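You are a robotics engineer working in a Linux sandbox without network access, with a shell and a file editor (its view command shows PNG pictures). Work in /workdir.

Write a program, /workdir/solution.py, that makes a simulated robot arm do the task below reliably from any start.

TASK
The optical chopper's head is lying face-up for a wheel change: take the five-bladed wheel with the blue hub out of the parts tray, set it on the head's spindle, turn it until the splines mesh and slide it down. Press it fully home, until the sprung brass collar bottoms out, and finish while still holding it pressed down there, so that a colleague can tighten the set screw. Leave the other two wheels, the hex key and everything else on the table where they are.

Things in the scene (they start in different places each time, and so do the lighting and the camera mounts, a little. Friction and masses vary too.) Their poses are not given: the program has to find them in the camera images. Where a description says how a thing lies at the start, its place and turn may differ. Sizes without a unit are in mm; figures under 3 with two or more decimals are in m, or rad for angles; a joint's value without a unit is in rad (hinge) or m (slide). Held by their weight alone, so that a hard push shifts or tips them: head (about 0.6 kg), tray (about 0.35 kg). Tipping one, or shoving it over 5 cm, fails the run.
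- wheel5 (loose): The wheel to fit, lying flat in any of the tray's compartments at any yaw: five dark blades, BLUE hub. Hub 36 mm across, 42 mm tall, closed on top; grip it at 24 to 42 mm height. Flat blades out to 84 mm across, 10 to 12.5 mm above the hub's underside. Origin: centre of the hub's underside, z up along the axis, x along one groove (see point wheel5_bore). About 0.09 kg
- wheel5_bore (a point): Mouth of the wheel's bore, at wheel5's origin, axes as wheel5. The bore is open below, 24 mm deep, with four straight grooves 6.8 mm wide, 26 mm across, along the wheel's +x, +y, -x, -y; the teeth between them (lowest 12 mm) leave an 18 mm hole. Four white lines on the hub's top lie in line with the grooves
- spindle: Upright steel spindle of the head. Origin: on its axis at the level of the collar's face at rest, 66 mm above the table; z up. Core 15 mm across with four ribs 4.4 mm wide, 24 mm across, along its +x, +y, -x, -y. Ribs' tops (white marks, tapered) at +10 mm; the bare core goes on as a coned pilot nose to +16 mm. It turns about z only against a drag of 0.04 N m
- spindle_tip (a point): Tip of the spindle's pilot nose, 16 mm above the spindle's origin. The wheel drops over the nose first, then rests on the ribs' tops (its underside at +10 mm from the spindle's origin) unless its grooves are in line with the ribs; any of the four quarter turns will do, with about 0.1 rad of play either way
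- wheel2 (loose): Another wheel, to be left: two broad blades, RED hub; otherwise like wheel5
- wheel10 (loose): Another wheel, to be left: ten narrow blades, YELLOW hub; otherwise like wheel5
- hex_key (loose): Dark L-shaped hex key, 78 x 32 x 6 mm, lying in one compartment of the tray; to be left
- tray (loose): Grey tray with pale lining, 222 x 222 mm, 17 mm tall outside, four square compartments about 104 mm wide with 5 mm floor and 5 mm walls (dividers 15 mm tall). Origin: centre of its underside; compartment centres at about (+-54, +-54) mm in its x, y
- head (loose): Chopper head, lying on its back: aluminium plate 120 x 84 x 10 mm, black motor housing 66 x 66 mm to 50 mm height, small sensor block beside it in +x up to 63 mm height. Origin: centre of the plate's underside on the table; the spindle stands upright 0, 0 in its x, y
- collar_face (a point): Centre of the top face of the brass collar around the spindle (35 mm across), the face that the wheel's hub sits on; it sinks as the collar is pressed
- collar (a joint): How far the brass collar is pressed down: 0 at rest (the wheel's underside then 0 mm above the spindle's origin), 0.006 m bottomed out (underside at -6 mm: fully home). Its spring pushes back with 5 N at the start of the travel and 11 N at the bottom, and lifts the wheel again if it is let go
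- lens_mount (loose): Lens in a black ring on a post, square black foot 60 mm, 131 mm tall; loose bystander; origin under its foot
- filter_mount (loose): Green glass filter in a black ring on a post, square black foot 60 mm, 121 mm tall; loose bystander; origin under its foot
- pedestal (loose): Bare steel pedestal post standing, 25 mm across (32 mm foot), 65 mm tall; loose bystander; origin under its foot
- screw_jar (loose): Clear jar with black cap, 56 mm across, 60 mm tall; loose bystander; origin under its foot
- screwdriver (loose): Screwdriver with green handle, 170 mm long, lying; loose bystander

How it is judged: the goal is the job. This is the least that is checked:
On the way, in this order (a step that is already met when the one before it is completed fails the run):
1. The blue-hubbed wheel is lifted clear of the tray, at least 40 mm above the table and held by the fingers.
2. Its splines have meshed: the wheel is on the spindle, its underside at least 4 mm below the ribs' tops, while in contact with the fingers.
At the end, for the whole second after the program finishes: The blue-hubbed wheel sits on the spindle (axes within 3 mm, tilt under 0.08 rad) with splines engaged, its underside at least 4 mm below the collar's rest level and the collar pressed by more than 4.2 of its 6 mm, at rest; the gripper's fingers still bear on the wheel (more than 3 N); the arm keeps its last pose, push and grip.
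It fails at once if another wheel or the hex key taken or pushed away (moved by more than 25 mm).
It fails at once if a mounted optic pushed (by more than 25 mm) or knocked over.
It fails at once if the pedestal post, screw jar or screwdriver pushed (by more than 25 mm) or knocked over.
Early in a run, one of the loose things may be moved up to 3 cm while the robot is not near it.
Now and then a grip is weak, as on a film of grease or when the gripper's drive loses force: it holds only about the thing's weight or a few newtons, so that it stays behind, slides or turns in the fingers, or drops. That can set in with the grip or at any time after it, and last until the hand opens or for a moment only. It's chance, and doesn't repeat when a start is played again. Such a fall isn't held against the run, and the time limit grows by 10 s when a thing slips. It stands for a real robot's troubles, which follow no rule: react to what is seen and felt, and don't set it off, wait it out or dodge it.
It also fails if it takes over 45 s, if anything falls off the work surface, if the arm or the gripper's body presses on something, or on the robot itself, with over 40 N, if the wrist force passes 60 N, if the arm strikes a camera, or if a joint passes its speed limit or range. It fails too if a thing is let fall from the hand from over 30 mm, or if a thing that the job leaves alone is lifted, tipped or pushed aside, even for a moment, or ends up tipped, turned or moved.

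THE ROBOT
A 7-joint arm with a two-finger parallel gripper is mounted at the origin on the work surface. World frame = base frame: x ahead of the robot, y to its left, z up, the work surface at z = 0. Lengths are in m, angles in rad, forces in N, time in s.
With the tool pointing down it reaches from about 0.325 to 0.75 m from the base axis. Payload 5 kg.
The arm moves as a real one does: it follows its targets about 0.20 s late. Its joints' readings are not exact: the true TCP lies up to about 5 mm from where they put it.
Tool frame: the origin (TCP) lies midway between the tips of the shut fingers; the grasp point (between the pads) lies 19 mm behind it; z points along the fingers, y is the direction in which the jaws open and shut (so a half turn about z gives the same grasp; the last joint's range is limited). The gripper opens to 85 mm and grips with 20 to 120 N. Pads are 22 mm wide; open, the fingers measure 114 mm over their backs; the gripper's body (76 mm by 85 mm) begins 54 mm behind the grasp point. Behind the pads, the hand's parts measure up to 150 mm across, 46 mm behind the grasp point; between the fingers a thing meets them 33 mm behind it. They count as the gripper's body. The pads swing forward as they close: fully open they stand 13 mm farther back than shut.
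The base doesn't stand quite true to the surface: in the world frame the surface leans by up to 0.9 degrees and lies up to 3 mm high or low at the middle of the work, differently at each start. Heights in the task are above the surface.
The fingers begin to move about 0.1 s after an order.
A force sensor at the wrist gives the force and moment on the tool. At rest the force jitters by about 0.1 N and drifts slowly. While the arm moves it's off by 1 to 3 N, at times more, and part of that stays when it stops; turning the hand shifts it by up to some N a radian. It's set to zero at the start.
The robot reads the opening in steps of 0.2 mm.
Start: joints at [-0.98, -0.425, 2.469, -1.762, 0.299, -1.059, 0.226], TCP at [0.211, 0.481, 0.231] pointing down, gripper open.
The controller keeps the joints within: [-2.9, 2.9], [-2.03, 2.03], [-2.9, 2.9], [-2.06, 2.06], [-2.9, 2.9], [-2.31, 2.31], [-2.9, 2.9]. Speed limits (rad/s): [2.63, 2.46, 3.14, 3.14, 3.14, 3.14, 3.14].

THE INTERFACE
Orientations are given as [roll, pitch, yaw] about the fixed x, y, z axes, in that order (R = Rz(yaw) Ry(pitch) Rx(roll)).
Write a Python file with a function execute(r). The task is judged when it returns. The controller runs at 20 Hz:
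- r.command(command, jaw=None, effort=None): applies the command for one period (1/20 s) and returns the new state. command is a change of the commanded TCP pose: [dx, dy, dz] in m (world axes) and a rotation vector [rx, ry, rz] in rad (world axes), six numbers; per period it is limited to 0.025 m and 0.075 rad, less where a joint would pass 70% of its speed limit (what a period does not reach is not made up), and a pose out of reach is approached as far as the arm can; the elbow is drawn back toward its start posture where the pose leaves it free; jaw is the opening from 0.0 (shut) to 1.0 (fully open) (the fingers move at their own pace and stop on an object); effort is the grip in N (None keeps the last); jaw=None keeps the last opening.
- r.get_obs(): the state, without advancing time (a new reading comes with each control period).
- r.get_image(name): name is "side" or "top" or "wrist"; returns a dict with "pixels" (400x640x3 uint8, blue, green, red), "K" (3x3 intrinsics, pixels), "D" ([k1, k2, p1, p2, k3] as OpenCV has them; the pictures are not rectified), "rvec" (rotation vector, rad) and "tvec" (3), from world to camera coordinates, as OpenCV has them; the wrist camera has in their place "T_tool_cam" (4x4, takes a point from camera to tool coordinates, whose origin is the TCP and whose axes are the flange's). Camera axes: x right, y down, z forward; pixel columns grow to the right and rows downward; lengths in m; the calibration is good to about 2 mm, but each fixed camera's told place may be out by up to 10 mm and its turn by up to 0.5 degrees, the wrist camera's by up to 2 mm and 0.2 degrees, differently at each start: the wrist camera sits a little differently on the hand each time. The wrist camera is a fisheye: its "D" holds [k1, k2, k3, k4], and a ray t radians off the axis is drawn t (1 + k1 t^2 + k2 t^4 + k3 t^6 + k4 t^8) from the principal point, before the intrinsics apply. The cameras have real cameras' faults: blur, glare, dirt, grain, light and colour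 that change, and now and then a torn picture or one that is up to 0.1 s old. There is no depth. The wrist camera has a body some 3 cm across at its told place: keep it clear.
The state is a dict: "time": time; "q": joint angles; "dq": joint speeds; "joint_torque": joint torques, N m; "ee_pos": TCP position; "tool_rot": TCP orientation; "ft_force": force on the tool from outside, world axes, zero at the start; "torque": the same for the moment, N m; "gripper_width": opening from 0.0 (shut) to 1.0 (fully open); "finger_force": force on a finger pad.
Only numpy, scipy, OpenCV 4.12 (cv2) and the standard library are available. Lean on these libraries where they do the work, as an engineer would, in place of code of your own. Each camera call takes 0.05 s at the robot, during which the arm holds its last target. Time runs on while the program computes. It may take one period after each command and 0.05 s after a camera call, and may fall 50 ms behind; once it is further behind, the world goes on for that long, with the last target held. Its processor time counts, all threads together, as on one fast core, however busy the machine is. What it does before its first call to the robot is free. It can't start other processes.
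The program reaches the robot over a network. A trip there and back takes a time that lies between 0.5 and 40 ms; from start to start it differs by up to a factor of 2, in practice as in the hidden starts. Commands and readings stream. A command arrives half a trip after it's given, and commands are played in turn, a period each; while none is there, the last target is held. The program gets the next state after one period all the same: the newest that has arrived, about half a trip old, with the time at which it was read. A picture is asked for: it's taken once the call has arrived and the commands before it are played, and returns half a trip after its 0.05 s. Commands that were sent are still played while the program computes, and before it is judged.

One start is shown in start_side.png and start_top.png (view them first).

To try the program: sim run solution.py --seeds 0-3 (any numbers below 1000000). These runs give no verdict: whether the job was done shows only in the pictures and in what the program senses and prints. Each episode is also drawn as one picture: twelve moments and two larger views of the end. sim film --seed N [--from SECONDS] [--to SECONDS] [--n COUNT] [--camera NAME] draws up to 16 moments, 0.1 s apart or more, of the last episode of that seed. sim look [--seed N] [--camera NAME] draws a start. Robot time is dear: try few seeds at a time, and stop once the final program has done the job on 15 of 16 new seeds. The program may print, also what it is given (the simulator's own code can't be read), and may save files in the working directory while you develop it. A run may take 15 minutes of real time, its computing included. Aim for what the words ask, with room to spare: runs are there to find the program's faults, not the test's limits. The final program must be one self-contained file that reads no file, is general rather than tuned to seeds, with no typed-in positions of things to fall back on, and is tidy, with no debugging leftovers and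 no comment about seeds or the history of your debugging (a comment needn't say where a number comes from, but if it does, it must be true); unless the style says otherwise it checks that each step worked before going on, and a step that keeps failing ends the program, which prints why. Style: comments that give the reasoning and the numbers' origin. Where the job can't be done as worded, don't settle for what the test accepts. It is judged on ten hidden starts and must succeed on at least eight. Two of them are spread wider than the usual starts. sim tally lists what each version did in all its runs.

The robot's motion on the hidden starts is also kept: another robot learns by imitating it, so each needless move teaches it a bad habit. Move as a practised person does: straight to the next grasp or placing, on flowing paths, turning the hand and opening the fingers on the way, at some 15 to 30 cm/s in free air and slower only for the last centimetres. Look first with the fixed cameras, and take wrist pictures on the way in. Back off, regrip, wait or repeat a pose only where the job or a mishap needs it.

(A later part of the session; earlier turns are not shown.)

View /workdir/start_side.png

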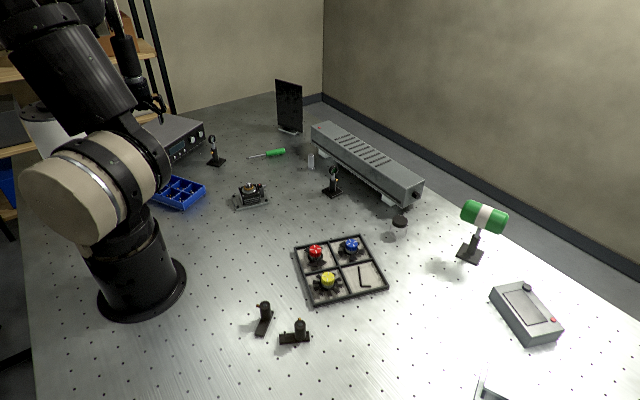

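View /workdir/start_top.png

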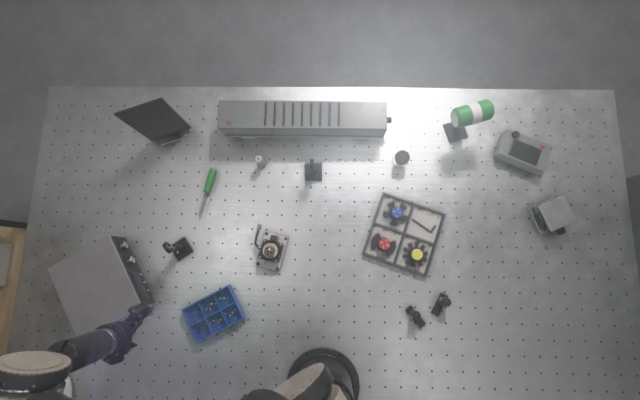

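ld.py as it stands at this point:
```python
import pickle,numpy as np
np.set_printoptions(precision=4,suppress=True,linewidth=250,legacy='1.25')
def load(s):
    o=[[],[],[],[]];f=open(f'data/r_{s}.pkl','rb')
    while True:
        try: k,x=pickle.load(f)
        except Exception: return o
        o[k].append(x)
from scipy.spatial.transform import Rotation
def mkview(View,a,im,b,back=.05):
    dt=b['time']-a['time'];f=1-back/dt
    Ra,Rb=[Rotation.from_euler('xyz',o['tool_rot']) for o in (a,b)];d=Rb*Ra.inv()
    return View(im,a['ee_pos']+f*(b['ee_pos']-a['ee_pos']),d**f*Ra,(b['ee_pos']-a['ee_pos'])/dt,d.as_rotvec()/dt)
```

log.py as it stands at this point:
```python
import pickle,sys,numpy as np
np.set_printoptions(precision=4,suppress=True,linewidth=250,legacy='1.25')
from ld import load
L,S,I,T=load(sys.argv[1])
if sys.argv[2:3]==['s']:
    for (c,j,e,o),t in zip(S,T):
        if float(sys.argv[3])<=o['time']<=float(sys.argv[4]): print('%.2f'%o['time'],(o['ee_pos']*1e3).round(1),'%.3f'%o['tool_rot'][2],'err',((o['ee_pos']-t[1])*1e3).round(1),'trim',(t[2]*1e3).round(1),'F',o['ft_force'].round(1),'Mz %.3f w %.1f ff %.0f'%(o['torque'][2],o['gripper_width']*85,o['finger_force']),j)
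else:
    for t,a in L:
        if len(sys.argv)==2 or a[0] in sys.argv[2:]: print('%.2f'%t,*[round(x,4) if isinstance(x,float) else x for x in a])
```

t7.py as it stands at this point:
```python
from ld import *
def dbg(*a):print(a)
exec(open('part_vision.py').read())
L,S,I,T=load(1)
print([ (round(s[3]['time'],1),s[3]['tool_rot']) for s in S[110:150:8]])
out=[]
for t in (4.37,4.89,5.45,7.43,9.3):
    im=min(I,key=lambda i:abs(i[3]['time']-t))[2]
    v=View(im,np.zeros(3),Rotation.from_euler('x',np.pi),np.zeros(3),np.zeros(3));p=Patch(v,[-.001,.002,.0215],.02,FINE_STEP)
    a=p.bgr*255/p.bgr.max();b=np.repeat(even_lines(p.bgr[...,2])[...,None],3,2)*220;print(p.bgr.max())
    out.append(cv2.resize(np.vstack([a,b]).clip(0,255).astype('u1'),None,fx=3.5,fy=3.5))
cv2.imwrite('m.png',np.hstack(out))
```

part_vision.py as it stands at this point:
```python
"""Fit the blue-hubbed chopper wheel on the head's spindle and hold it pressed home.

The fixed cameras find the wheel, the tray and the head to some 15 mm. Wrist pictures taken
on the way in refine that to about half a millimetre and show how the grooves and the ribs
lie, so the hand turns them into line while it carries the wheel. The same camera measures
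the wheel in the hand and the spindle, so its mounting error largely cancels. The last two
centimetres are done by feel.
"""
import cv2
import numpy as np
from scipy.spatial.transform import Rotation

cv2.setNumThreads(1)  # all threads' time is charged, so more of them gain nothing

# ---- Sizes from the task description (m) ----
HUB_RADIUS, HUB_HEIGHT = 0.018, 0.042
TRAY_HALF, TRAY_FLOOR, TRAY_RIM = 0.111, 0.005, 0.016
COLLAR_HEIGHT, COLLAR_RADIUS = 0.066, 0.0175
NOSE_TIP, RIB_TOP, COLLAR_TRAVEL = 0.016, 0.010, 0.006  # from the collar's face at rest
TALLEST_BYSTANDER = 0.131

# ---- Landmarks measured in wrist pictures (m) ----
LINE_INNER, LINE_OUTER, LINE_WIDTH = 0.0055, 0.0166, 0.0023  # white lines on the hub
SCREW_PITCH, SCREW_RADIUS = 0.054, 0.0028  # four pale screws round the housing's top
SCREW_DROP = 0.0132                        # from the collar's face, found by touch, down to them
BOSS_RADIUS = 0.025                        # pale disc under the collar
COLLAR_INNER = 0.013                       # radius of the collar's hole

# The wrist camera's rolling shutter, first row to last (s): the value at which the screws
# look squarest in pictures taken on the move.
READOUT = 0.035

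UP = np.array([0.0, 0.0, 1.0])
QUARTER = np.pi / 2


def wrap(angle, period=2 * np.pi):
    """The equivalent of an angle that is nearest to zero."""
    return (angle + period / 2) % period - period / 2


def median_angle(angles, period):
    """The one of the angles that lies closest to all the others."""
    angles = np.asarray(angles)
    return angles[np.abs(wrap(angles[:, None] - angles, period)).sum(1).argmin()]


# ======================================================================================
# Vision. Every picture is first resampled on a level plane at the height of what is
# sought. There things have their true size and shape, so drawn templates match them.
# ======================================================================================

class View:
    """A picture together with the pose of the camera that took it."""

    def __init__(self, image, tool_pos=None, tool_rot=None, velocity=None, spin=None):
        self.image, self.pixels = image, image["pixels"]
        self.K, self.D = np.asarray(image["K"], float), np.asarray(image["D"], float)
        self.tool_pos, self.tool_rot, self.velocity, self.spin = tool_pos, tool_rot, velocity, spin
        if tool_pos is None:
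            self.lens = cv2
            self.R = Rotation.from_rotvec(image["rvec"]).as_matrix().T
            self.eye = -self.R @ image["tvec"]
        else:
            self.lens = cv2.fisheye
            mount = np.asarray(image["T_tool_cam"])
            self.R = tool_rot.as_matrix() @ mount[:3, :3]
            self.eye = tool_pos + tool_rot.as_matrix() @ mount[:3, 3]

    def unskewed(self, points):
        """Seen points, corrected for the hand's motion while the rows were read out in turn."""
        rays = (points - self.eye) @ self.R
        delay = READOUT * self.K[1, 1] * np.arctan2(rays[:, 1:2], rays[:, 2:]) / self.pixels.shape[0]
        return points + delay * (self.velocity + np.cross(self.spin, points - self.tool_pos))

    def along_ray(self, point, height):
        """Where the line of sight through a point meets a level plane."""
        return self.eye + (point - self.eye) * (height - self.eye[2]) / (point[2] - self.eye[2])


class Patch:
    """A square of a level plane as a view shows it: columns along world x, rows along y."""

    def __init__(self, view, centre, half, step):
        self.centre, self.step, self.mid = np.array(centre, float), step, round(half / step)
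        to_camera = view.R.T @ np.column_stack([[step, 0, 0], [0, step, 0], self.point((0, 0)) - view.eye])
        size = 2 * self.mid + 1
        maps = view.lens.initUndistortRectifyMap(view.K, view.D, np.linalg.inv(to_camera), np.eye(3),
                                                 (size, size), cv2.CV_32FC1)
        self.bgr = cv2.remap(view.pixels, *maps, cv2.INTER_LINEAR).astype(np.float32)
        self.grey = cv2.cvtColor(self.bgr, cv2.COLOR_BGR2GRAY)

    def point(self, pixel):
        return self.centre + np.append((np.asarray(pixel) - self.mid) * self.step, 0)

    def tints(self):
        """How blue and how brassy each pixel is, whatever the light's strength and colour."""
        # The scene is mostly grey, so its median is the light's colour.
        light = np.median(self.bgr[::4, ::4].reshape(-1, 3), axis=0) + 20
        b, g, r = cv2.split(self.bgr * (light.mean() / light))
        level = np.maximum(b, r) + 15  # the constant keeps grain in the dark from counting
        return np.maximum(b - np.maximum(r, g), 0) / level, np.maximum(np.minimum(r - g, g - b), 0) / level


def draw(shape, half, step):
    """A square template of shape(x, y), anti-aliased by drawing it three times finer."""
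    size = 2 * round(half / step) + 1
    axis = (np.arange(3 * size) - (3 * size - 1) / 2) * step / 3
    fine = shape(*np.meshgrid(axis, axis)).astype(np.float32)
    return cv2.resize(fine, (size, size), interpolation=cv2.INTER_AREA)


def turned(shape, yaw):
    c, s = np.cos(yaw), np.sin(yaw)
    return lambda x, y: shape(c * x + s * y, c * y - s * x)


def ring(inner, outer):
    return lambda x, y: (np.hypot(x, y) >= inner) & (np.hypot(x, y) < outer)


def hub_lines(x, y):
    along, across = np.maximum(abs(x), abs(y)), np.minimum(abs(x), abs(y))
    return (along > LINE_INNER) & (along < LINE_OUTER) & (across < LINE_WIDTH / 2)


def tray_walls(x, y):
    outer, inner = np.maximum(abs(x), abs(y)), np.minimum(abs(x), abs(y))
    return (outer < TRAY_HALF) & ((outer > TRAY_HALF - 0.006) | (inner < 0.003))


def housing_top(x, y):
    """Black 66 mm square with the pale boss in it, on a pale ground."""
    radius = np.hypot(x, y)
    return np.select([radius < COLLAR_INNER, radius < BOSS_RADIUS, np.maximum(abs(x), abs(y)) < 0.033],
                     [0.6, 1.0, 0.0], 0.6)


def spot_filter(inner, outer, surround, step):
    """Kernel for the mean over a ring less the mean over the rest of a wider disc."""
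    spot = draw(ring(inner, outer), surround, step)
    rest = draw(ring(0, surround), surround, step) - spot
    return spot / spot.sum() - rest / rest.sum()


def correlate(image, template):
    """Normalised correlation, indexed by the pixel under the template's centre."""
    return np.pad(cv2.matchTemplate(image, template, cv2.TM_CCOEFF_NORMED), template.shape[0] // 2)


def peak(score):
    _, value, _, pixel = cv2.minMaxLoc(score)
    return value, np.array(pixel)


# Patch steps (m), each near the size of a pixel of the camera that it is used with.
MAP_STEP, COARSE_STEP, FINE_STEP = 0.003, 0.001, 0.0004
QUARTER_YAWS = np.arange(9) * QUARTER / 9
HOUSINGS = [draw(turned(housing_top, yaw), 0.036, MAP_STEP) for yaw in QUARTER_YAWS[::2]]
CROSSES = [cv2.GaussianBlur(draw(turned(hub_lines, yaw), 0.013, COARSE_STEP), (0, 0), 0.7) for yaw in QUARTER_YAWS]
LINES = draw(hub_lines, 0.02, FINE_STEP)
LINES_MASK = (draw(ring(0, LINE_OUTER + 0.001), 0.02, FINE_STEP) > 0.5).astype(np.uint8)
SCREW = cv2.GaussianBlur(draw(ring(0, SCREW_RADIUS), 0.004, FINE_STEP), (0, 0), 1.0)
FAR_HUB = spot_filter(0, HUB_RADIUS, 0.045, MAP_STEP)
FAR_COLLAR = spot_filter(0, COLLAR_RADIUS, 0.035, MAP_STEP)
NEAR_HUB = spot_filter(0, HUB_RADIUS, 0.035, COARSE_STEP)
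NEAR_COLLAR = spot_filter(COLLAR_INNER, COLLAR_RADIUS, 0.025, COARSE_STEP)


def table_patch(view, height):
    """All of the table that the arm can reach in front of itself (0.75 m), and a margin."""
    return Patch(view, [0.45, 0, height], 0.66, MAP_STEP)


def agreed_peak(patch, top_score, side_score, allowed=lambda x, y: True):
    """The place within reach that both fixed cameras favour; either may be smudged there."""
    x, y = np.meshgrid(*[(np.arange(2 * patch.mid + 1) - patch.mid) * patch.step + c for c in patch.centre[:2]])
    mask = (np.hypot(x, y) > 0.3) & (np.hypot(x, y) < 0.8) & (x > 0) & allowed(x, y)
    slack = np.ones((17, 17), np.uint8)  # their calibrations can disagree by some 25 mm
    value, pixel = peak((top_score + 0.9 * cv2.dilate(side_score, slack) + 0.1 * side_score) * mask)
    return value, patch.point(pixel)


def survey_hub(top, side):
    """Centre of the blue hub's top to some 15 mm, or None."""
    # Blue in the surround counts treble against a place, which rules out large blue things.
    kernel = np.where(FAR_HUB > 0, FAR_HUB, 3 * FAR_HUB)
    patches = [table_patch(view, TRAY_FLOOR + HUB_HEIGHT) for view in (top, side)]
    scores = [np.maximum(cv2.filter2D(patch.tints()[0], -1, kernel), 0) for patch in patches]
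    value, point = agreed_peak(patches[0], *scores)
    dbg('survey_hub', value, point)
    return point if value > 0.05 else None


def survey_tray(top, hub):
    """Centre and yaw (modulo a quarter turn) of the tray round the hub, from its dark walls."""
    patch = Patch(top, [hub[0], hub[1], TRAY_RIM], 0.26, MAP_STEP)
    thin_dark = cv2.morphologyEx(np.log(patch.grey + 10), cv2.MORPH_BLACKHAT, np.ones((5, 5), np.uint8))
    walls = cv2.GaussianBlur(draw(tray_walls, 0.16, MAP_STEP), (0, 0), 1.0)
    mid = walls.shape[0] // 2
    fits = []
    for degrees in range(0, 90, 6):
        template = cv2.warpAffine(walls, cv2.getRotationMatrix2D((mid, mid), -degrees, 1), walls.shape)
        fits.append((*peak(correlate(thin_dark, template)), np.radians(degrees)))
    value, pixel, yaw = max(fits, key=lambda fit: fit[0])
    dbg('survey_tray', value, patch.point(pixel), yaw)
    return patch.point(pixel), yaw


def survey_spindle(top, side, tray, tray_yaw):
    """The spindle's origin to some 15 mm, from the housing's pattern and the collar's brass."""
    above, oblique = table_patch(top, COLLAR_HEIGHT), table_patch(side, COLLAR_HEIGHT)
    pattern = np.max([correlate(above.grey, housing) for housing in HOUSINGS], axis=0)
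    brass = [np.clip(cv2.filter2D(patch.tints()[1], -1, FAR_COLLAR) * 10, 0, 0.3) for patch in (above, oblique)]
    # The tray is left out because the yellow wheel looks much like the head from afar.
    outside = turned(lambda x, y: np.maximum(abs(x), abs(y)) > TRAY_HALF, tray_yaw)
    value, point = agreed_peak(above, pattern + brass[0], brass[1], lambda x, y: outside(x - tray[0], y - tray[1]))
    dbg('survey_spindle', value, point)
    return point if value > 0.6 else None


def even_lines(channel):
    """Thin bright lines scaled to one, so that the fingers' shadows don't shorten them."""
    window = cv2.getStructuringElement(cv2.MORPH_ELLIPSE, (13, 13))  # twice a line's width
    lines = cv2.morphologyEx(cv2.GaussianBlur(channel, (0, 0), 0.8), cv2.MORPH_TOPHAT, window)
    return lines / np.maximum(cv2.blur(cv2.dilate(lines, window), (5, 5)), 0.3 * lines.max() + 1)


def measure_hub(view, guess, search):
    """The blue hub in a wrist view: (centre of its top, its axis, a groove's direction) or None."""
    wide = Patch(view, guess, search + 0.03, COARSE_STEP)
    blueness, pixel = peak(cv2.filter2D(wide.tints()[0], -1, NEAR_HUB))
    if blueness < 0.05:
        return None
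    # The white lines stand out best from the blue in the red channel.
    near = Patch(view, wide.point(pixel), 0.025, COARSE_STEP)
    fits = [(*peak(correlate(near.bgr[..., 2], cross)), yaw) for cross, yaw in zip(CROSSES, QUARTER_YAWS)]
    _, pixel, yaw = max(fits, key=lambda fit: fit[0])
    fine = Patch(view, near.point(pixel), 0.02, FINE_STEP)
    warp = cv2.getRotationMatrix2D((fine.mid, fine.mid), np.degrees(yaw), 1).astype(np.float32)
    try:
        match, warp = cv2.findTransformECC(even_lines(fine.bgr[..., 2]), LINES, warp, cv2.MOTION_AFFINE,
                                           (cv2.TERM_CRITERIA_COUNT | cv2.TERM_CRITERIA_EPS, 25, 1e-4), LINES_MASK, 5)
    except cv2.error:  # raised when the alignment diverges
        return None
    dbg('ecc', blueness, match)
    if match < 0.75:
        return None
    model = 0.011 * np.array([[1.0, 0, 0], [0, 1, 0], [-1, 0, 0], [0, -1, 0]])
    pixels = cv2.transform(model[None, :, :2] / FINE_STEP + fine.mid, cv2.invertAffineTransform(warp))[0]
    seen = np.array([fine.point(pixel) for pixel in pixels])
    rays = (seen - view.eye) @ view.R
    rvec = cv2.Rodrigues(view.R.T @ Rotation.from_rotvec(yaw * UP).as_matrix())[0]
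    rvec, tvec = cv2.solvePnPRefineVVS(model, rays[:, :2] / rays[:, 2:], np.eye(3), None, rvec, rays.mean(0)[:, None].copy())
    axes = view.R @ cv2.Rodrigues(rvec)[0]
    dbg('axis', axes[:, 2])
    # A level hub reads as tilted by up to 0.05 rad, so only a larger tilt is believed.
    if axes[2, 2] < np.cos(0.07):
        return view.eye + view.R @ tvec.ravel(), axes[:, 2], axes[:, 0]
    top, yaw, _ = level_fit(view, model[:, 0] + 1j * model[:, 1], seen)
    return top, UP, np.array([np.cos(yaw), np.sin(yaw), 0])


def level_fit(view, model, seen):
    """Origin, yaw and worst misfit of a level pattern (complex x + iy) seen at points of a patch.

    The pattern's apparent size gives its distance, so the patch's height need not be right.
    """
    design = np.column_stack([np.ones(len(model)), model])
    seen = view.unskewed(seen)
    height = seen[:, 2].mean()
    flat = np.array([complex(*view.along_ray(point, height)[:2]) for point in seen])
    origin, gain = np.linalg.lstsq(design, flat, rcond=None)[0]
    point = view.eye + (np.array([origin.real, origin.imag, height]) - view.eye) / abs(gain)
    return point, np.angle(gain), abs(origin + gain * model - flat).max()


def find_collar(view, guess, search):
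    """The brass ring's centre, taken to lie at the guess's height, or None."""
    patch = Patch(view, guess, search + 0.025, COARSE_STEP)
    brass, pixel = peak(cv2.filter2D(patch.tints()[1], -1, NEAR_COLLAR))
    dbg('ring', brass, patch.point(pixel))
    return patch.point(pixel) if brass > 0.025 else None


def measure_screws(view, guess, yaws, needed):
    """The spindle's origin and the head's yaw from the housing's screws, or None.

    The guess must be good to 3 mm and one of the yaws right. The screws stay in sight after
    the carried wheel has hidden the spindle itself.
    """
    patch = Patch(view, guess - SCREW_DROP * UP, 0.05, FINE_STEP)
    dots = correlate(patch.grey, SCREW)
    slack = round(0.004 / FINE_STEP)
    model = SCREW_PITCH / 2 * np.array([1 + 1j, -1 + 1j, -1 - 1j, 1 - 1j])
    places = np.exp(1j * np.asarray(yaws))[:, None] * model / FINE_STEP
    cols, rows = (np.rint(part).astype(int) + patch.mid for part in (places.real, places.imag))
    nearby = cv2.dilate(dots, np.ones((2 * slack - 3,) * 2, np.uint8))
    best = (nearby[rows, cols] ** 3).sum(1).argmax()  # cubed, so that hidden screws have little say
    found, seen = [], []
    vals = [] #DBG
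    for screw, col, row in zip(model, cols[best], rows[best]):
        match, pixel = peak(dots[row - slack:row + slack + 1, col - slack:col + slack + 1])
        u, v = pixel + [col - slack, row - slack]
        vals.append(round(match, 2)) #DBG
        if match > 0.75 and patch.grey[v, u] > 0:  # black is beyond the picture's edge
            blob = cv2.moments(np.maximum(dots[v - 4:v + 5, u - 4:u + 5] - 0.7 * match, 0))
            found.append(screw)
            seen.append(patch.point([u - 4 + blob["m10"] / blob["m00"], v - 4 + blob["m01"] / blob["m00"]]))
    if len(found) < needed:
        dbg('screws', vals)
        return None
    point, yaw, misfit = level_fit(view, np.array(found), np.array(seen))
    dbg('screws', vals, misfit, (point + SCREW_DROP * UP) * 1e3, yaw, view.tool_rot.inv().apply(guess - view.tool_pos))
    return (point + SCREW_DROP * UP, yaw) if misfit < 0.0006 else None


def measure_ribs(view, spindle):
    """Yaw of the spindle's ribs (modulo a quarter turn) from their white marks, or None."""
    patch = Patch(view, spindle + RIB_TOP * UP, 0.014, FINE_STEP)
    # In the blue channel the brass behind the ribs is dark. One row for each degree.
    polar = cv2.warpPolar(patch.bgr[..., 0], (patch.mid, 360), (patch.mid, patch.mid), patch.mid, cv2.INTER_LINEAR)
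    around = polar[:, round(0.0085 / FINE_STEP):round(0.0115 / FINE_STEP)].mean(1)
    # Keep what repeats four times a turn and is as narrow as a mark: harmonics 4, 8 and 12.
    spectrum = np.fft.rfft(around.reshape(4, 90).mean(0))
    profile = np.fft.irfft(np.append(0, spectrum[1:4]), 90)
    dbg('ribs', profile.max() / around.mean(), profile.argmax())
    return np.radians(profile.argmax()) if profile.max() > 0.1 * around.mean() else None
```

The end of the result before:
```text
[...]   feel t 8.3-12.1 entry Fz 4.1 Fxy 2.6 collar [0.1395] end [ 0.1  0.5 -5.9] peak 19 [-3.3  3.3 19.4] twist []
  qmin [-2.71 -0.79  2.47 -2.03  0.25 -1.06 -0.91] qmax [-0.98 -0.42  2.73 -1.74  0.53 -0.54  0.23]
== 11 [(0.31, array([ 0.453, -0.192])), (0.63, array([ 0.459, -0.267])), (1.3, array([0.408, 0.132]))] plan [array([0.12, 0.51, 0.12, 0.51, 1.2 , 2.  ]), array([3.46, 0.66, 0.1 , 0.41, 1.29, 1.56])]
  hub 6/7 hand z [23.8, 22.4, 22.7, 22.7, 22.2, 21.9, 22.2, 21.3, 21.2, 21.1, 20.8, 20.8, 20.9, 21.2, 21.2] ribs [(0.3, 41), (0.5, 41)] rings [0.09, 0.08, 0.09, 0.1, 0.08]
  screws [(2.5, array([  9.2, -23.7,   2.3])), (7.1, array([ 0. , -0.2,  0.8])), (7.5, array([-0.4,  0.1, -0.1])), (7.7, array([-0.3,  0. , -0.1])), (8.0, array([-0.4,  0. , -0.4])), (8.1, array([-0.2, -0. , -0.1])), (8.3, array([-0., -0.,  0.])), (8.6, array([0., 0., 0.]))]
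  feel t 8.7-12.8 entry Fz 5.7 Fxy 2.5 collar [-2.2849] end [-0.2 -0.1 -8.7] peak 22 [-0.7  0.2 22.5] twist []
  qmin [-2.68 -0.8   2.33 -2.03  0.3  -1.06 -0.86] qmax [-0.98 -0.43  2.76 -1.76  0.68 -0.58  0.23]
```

```bash
cd /workdir; cat > t7.py <<'E'
from ld import *
import sys
def dbg(*a):pass
exec(open('part_vision.py').read())
rows=[]
for s,lean in ((11,.1),(0,0),(3,.1)):
  L,S,I,T=load(s);out=[];H=[(t,a[1]) for t,a in L if a[0]=='HAND' and a[1]]
  print([(a[1][2].round(3),a[3] and a[3][0][2].round(4)) for t,a in L if a[0]=='HUB'],min(x[3]['ee_pos'][2] for x in S))
  for t,h in [H[i] for i in (0,1,3,-4,-1)]:
    im=min(I,key=lambda i:abs(i[3]['time']-t))[2]
    v=View(im,np.zeros(3),Rotation.from_euler('xyz',[np.pi,lean,0]),np.zeros(3),np.zeros(3));p=Patch(v,H[-1][1][0]/1e3,.02,FINE_STEP)
    a=p.bgr*255/p.bgr.max();b=np.repeat(even_lines(p.bgr[...,2])[...,None],3,2)*220;print(h[0])
    out.append(cv2.resize(np.vstack([a,b]).clip(0,255).astype('u1'),None,fx=2.6,fy=2.6))
  rows.append(np.hstack(out))
cv2.imwrite('m.png',np.vstack(rows))
E
python3 t7.py; python3 log.py 11 FEEL | awk 'NR%2==0'; ls -t pics | head -3
```

View /workdir/m.png

View /workdir/pics/film_12_11.png

```text
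[(0.151, None), (0.148, 0.0407), (0.126, 0.0396), (0.094, 0.0408), (0.066, 0.0412), (0.045, 0.0419), (0.028, 0.0427)] 0.01941203564930686
[ 0.9097  0.0706 23.7693]
[ 0.0297  0.1907 22.3804]
[ 0.3516  0.1437 22.7494]
[-1.3103  0.2636 20.782 ]
[-1.0791  0.2299 21.1741]
[(0.152, None), (0.15, 0.0455), (0.128, 0.0449), (0.093, 0.0472), (0.066, 0.0464), (0.046, 0.0474), (0.032, 0.0483)] 0.02518797188608667
[-2.2866 -0.2426 21.679 ]
[-3.576  -0.0266 19.4855]
[-2.5564 -0.1935 21.0381]
[-2.9345 -0.1134 20.3965]
[-2.8846 -0.1122 20.5518]
[(0.151, None), (0.147, 0.0388), (0.126, 0.0384), (0.093, 0.0385), (0.061, 0.0394), (0.038, 0.0413), (0.023, 0.0415)] 0.017607213347316065
[-1.2144  0.5383 22.0543]
[-2.0963  0.6652 20.7356]
[-0.2992  0.3745 22.8058]
[-0.2201  0.3271 22.9491]
[-1.1029  0.4907 22.0337]
8.75 FEEL [-0.1272  0.4384 21.4294] 1.2297 [-0.2683  0.078  -0.1706] 70.8362
8.85 FEEL [-0.1326  0.3054 21.1445] 2.7445 [-0.0696 -0.1518  0.431 ] 70.8369
8.95 FEEL [-0.1807  0.2242 19.9324] 3.3323 [-0.2603 -0.3052  0.079 ] 70.8364
9.05 FEEL [-0.0634  0.2155 18.1524] 3.3523 [-0.4803 -0.0658  0.323 ] 70.8365
9.15 FEEL [ 0.0729  0.1113 16.3103] 2.9569 [ 0.3641 -0.4677  0.0031] 70.8363
9.25 FEEL [ 0.1953  0.1792 14.6155] 2.2087 [ 0.0636 -0.262  -0.2334] 70.8367
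9.35 FEEL [ 0.2902  0.3306 13.3252] 1.6184 [ 0.3763  0.7178 -0.2937] 70.8369
9.45 FEEL [ 0.2188  0.3117 12.383 ] 1.3763 [0.2068 0.7115 0.1922] 70.8375
9.55 FEEL [ 0.0828  0.3028 11.6413] 1.3345 [-0.2885  0.253   0.2696] 70.846
9.65 FEEL [-0.0019  0.331  10.9561] 1.3492 [-0.5659  0.035   1.6615] 70.9024
9.75 FEEL [-0.0962  0.257  10.2136] 1.3066 [-1.7695  0.5694  5.0158] 71.1808
9.85 FEEL [-0.0654  0.2591  9.468 ] 1.261 [-1.9232  0.6193  5.6777] 71.3386
9.95 FEEL [0.0289 0.2573 8.6919] 1.2501 [-1.4013  0.1814  0.7066] 70.932
10.05 FEEL [-0.033   0.1898  7.9418] 1.6031 [-1.0324  0.1893  0.2533] 70.9328
10.15 FEEL [-0.0071  0.2187  7.117 ] 2.3308 [-0.4783  0.4998  2.4571] 70.9557
10.25 FEEL [-0.0111  0.2564  5.993 ] 3.0068 [-0.2898 -0.4498  0.516 ] 70.9341
10.35 FEEL [-0.0557  0.2761  4.4792] 3.293 [-0.1236 -0.2527 -0.0633] 70.9335
10.45 FEEL [-0.0568  0.1705  2.7171] 3.3308 [-0.2386  0.5886 -0.2037] 70.9312
10.55 FEEL [-0.034   0.0837  0.8974] 3.116 [ 0.432   0.4141 -0.4224] 70.9242
10.65 FEEL [-0.0164  0.0794 -0.839 ] 2.3909 [-0.2516  0.4451 -0.0893] 70.9226
10.75 FEEL [-0.0538  0.0244 -2.2849] 1.5984 [-0.8024 -0.0239  4.4741] 71.1563
10.85 FEEL [-0.0662  0.0062 -3.2618] 1.908 [-0.854  -0.3217  5.2994] 71.2493
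10.95 FEEL [-0.0576  0.0567 -4.1321] 1.8779 [-0.3406 -1.6985  6.6495] 71.4568
11.05 FEEL [-0.0301  0.0683 -5.0833] 1.4888 [-0.4966 -1.95    7.9154] 71.5671
11.22 FEEL [-0.2742 -0.094  -6.6323] 0.4338 [-0.2851  0.1982  8.785 ] 71.5658
11.32 FEEL [-0.2529 -0.0908 -6.9476] 0.2925 [-0.1881 -0.2798  9.1396] 71.5974
11.42 FEEL [-0.2305 -0.0635 -7.1183] 0.2719 [-0.4162 -1.1053  9.0557] 71.6749
11.52 FEEL [-0.2469 -0.0501 -7.2816] 0.2585 [-0.2695 -1.3974  9.3971] 71.7117
11.62 FEEL [-0.2393 -0.0235 -7.4307] 0.2594 [-0.3116 -1.2542  9.3801] 71.729
11.72 FEEL [-0.2444 -0.0667 -7.5978] 0.2423 [-0.2137 -1.4454  9.8863] 71.7421
11.82 FEEL [-0.2259 -0.0475 -7.7515] 0.2386 [-0.1932 -1.4036  9.8872] 71.7546
11.92 FEEL [-0.244  -0.0441 -7.8994] 0.2408 [-0.3852 -1.3448  9.9925] 71.7682
12.02 FEEL [-0.2324 -0.0735 -8.048 ] 0.2421 [-0.1839 -1.2711 10.441 ] 71.7828
12.12 FEEL [-0.2229 -0.04   -8.1891] 0.251 [-0.2408 -1.1294 10.5661] 71.795
12.22 FEEL [-0.2377 -0.058  -8.3464] 0.2437 [-0.4032 -1.3198 10.7502] 71.8092
12.32 FEEL [-0.2255 -0.0566 -8.4848] 0.2553 [-0.2049 -1.2982 10.6628] 71.8213
12.42 FEEL [-0.2232 -0.0813 -8.6196] 0.2705 [-0.3313 -0.8685 16.012 ] 72.2703
12.52 FEEL [-0.2141 -0.0798 -8.6928] -0.0156 [-0.8106  0.1832 22.1414] 72.889
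12.62 FEEL [-0.211  -0.0899 -8.6888] -0.0422 [-1.0088  0.2064 22.4484] 72.922
12.72 FEEL [-0.2164 -0.0876 -8.703 ] -0.0558 [-0.7735  0.3383 22.4065] 72.9221
12.82 FEEL [-0.1959 -0.0866 -8.689 ] -0.0446 [-0.6634  0.2114 22.4693] 72.9219
film_12_11.png
film_11_3.png
film_10_0.png
```

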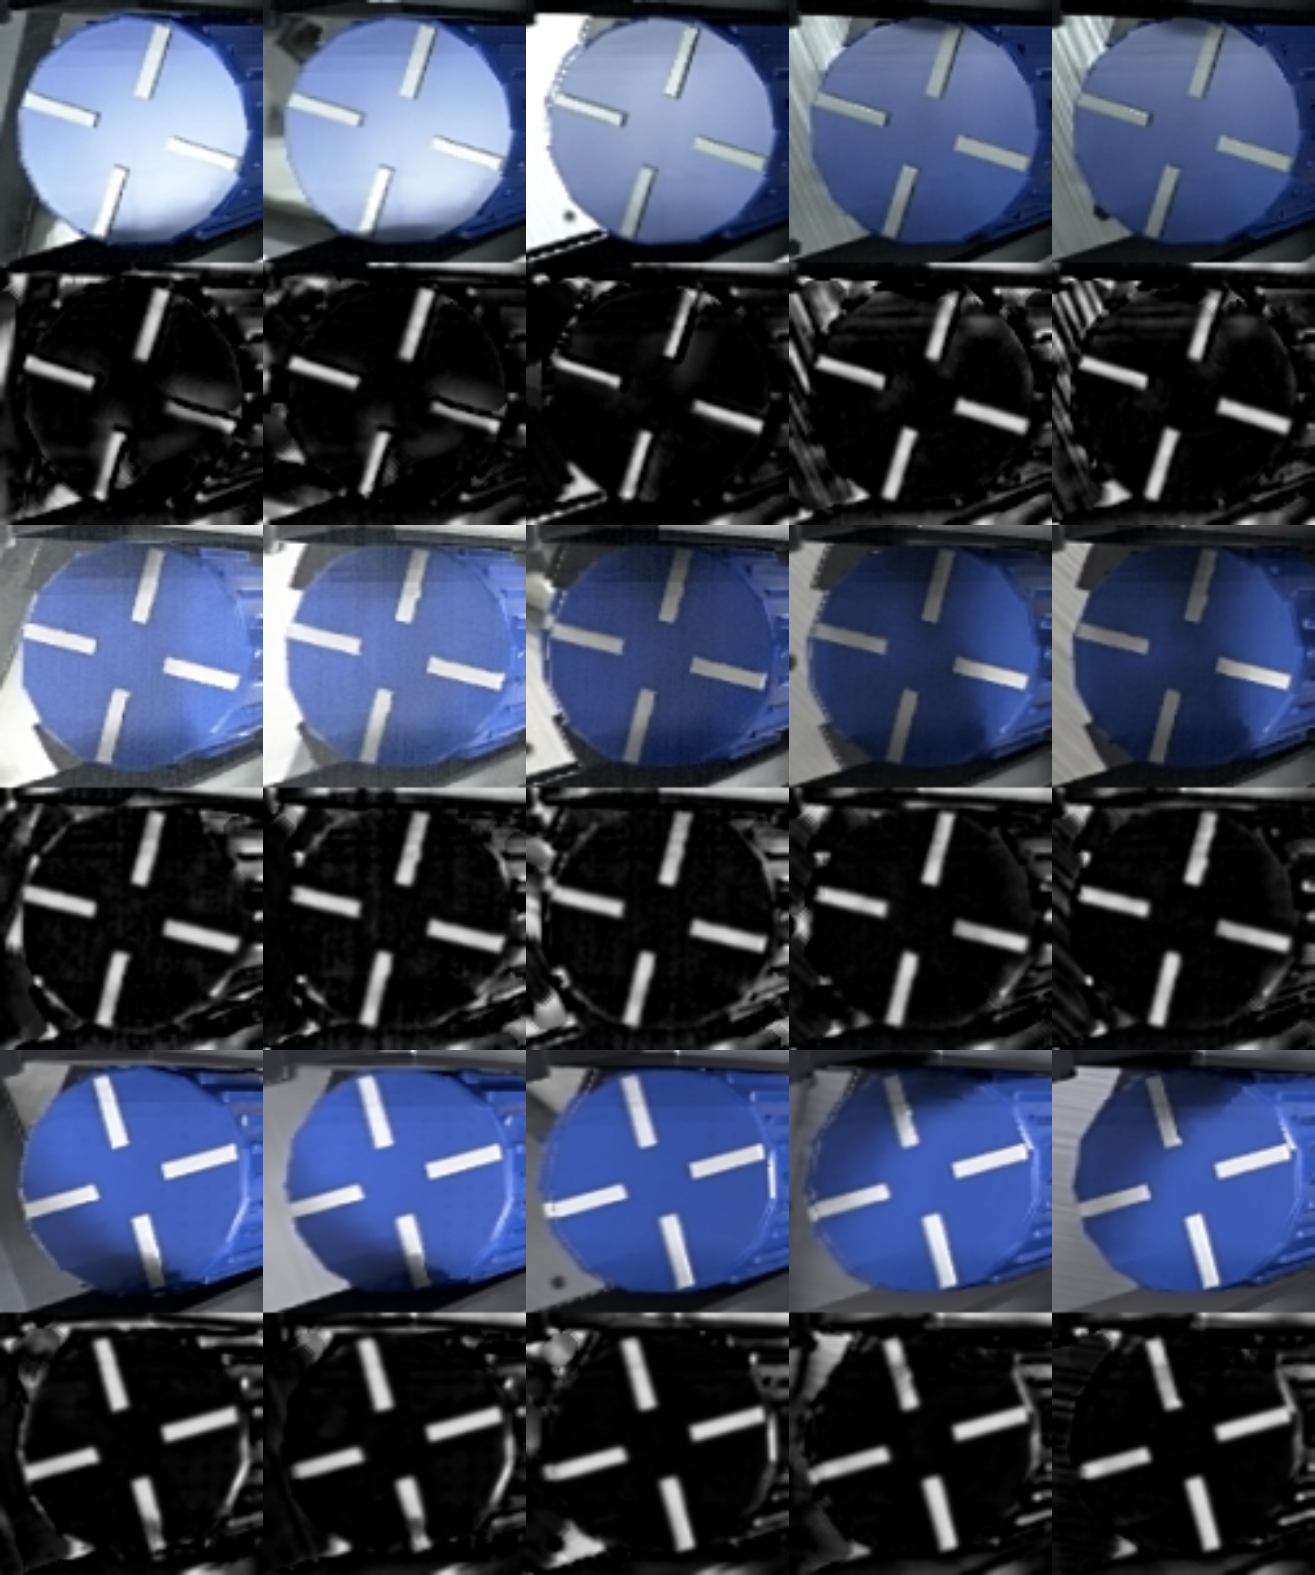

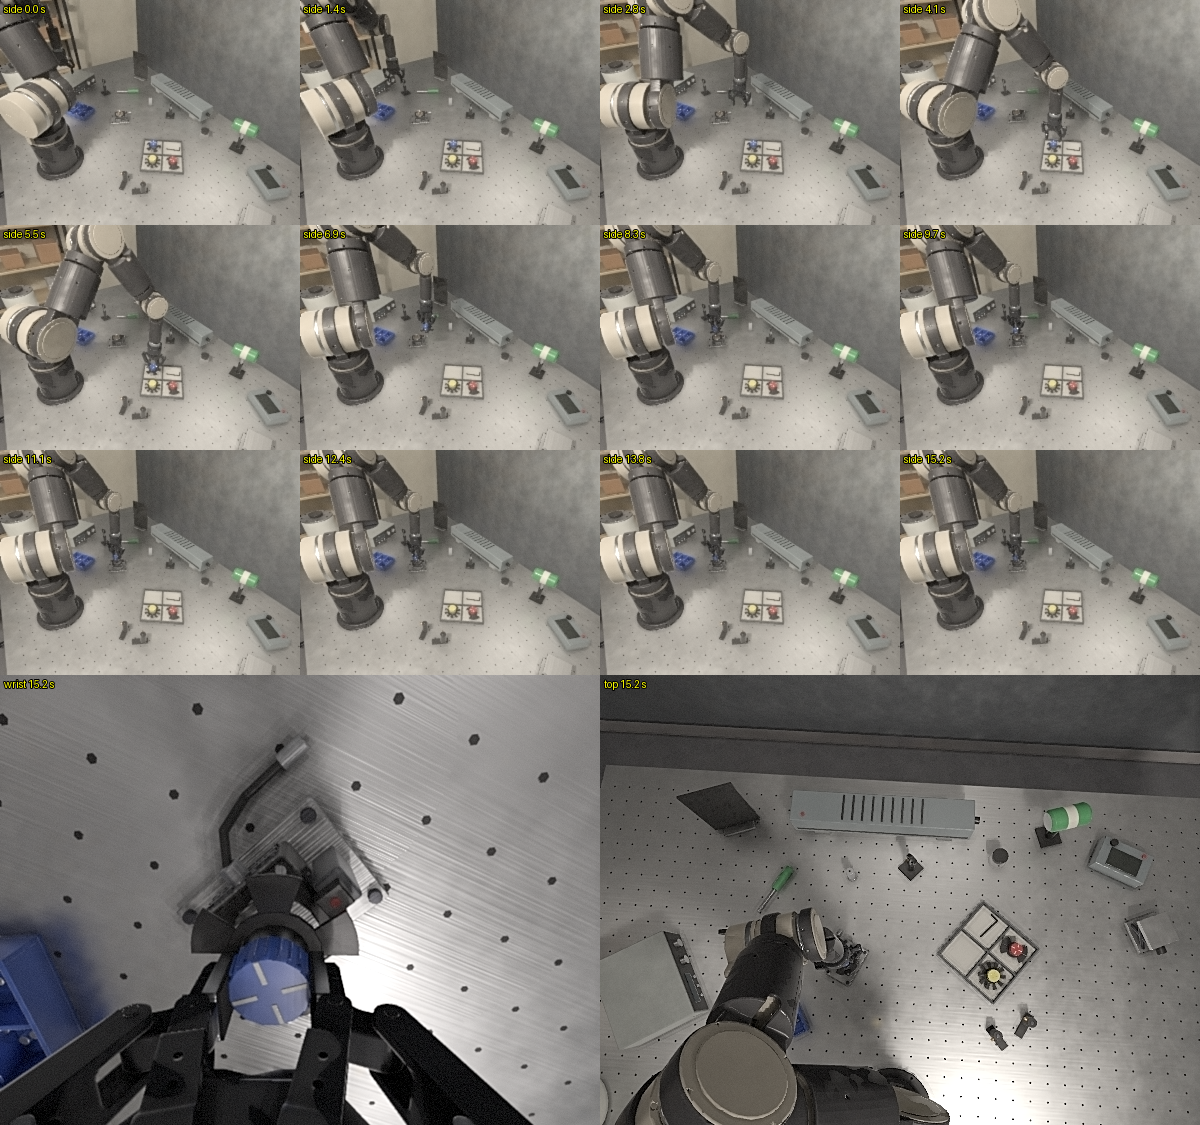

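```bash
cd /workdir; cat > t10.py <<'E'
from ld import *
D={}
def dbg(k,*a): D[k]=a
exec(open('part_vision.py').read().replace("even_lines(fine.bgr[..., 2])","feat(fine.bgr)").replace("np.cos(0.07)","-1"))
ratio=lambda c:(c[...,2]+4)/(np.maximum(c[...,0],c[...,2])+8)
V={'red':lambda c:even_lines(c[...,2]),'ratio':ratio,'evenratio':lambda c:even_lines(ratio(c)*200),
'both':lambda c:even_lines(ratio(c)*200)+even_lines(c[...,2]),'lin':lambda c:even_lines(c[...,2]-.6*c[...,0]),'lin3':lambda c:even_lines(c[...,2]-.35*c[...,0]),'r*r':lambda c:even_lines(c[...,2]*ratio(c))}
data=[]
for s in (0,1,2,3,11):
  L,S,I,T=load(s);H=[(t,a[1]) for t,a in L if a[0]=='HAND' and a[1]];lean=([a[2] for t,a in L if a[0]=='PLAN'] or [0])[-1]
  truth=np.median([h[0][2] for t,h in H])-([a[1][2] for t,a in L if a[0]=='FEEL'][-1]+6.2)
  data.append((truth,[View(min(I,key=lambda i:abs(i[3]['time']-t))[2],np.zeros(3),Rotation.from_euler('xyz',[np.pi,lean,0]),np.zeros(3),np.zeros(3)) for t,h in H]))
for rad in (.0158,.0176):
 LINES_MASK = (draw(ring(0, rad), 0.02, FINE_STEP) > 0.5).astype(np.uint8)
 for n,feat in V.items():
  o=''
  for truth,vs in data:
    z=[];e=[];tl=[]
    for v in vs:
        m=measure_hub(v,np.array([0,0,.022]),.005);e.append(D['ecc'][1])
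        if m: z.append(m[0][2]*1e3-truth);tl.append(np.arccos(D['axis'][0][2]))
    o+=' | %5.1f±%.1f e%.2f t%.3f'%(np.median(z),np.std(z),min(e),max(tl+[0]))
  print(rad,'%9s'%n,o)
E
python3 t10.py 2>/dev/null
```

```text
0.0158       red  |  -0.2±0.6 e0.99 t0.041 |  -1.0±0.6 e0.99 t0.073 |  -1.1±0.3 e0.98 t0.053 |   0.5±0.6 e0.97 t0.020 |  -1.6±1.0 e0.91 t0.137
0.0158     ratio  |   2.9±0.5 e0.96 t0.051 |   1.8±0.5 e0.97 t0.037 |   2.8±0.3 e0.98 t0.022 |   3.5±0.4 e0.97 t0.032 |   2.7±1.4 e0.55 t0.033
0.0158 evenratio  |   3.6±0.3 e0.99 t0.028 |   1.8±0.4 e0.99 t0.032 |   2.7±0.3 e0.98 t0.022 |   3.6±0.6 e0.97 t0.041 |   2.6±0.3 e0.97 t0.083
0.0158      both  |   1.7±0.4 e0.99 t0.031 |   0.5±0.5 e0.99 t0.047 |   0.7±0.2 e0.99 t0.039 |   2.0±0.6 e0.98 t0.020 |   0.5±0.7 e0.95 t0.108
0.0158       lin  |   2.3±0.5 e0.99 t0.046 |   1.2±0.4 e0.99 t0.042 |   0.9±0.2 e0.98 t0.041 |   2.2±0.7 e0.97 t0.021 |   1.4±0.5 e0.97 t0.058
0.0158      lin3  |   1.4±0.6 e0.99 t0.040 |   0.7±0.5 e0.99 t0.038 |  -0.1±0.2 e0.98 t0.045 |   1.3±0.6 e0.97 t0.017 |   0.2±0.7 e0.94 t0.093
0.0158       r*r  |   0.9±0.5 e0.99 t0.034 |  -0.2±0.8 e0.99 t0.052 |  -0.4±0.2 e0.99 t0.046 |   0.8±0.6 e0.98 t0.019 |  -0.1±0.6 e0.95 t0.073
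0.0176       red  |  -0.0±0.5 e0.97 t0.036 |  -0.4±0.7 e0.96 t0.048 |  -0.4±0.2 e0.98 t0.011 |   0.3±0.7 e0.97 t0.032 |  -2.3±0.8 e0.91 t0.045
0.0176     ratio  |   2.3±0.7 e0.83 t0.070 |   2.2±0.8 e0.85 t0.040 |   1.8±0.2 e0.92 t0.021 |   3.3±0.9 e0.87 t0.074 |   0.4±0.1 e0.55 t0.041
0.0176 evenratio  |  -0.6±0.6 e0.98 t0.019 |  -1.3±0.3 e0.98 t0.031 |  -0.7±0.2 e0.98 t0.015 |   0.0±0.8 e0.97 t0.027 |  -1.0±0.6 e0.96 t0.028
0.0176      both  |  -0.4±0.5 e0.98 t0.021 |  -0.9±0.4 e0.99 t0.034 |  -0.4±0.2 e0.99 t0.010 |   0.1±0.7 e0.97 t0.023 |  -1.6±0.6 e0.95 t0.030
0.0176       lin  |  -1.1±0.5 e0.98 t0.056 |  -0.9±0.4 e0.99 t0.028 |  -0.8±0.3 e0.98 t0.013 |  -0.4±0.8 e0.97 t0.023 |  -2.0±0.5 e0.97 t0.036
0.0176      lin3  |  -0.3±0.5 e0.98 t0.043 |  -0.7±0.4 e0.98 t0.029 |  -0.2±0.2 e0.98 t0.011 |   0.1±0.7 e0.97 t0.030 |  -1.8±0.5 e0.94 t0.042
0.0176       r*r  |  -0.3±0.5 e0.98 t0.039 |  -0.6±0.4 e0.98 t0.034 |  -0.4±0.2 e0.98 t0.012 |   0.1±0.8 e0.97 t0.032 |  -2.1±0.5 e0.95 t0.040
```

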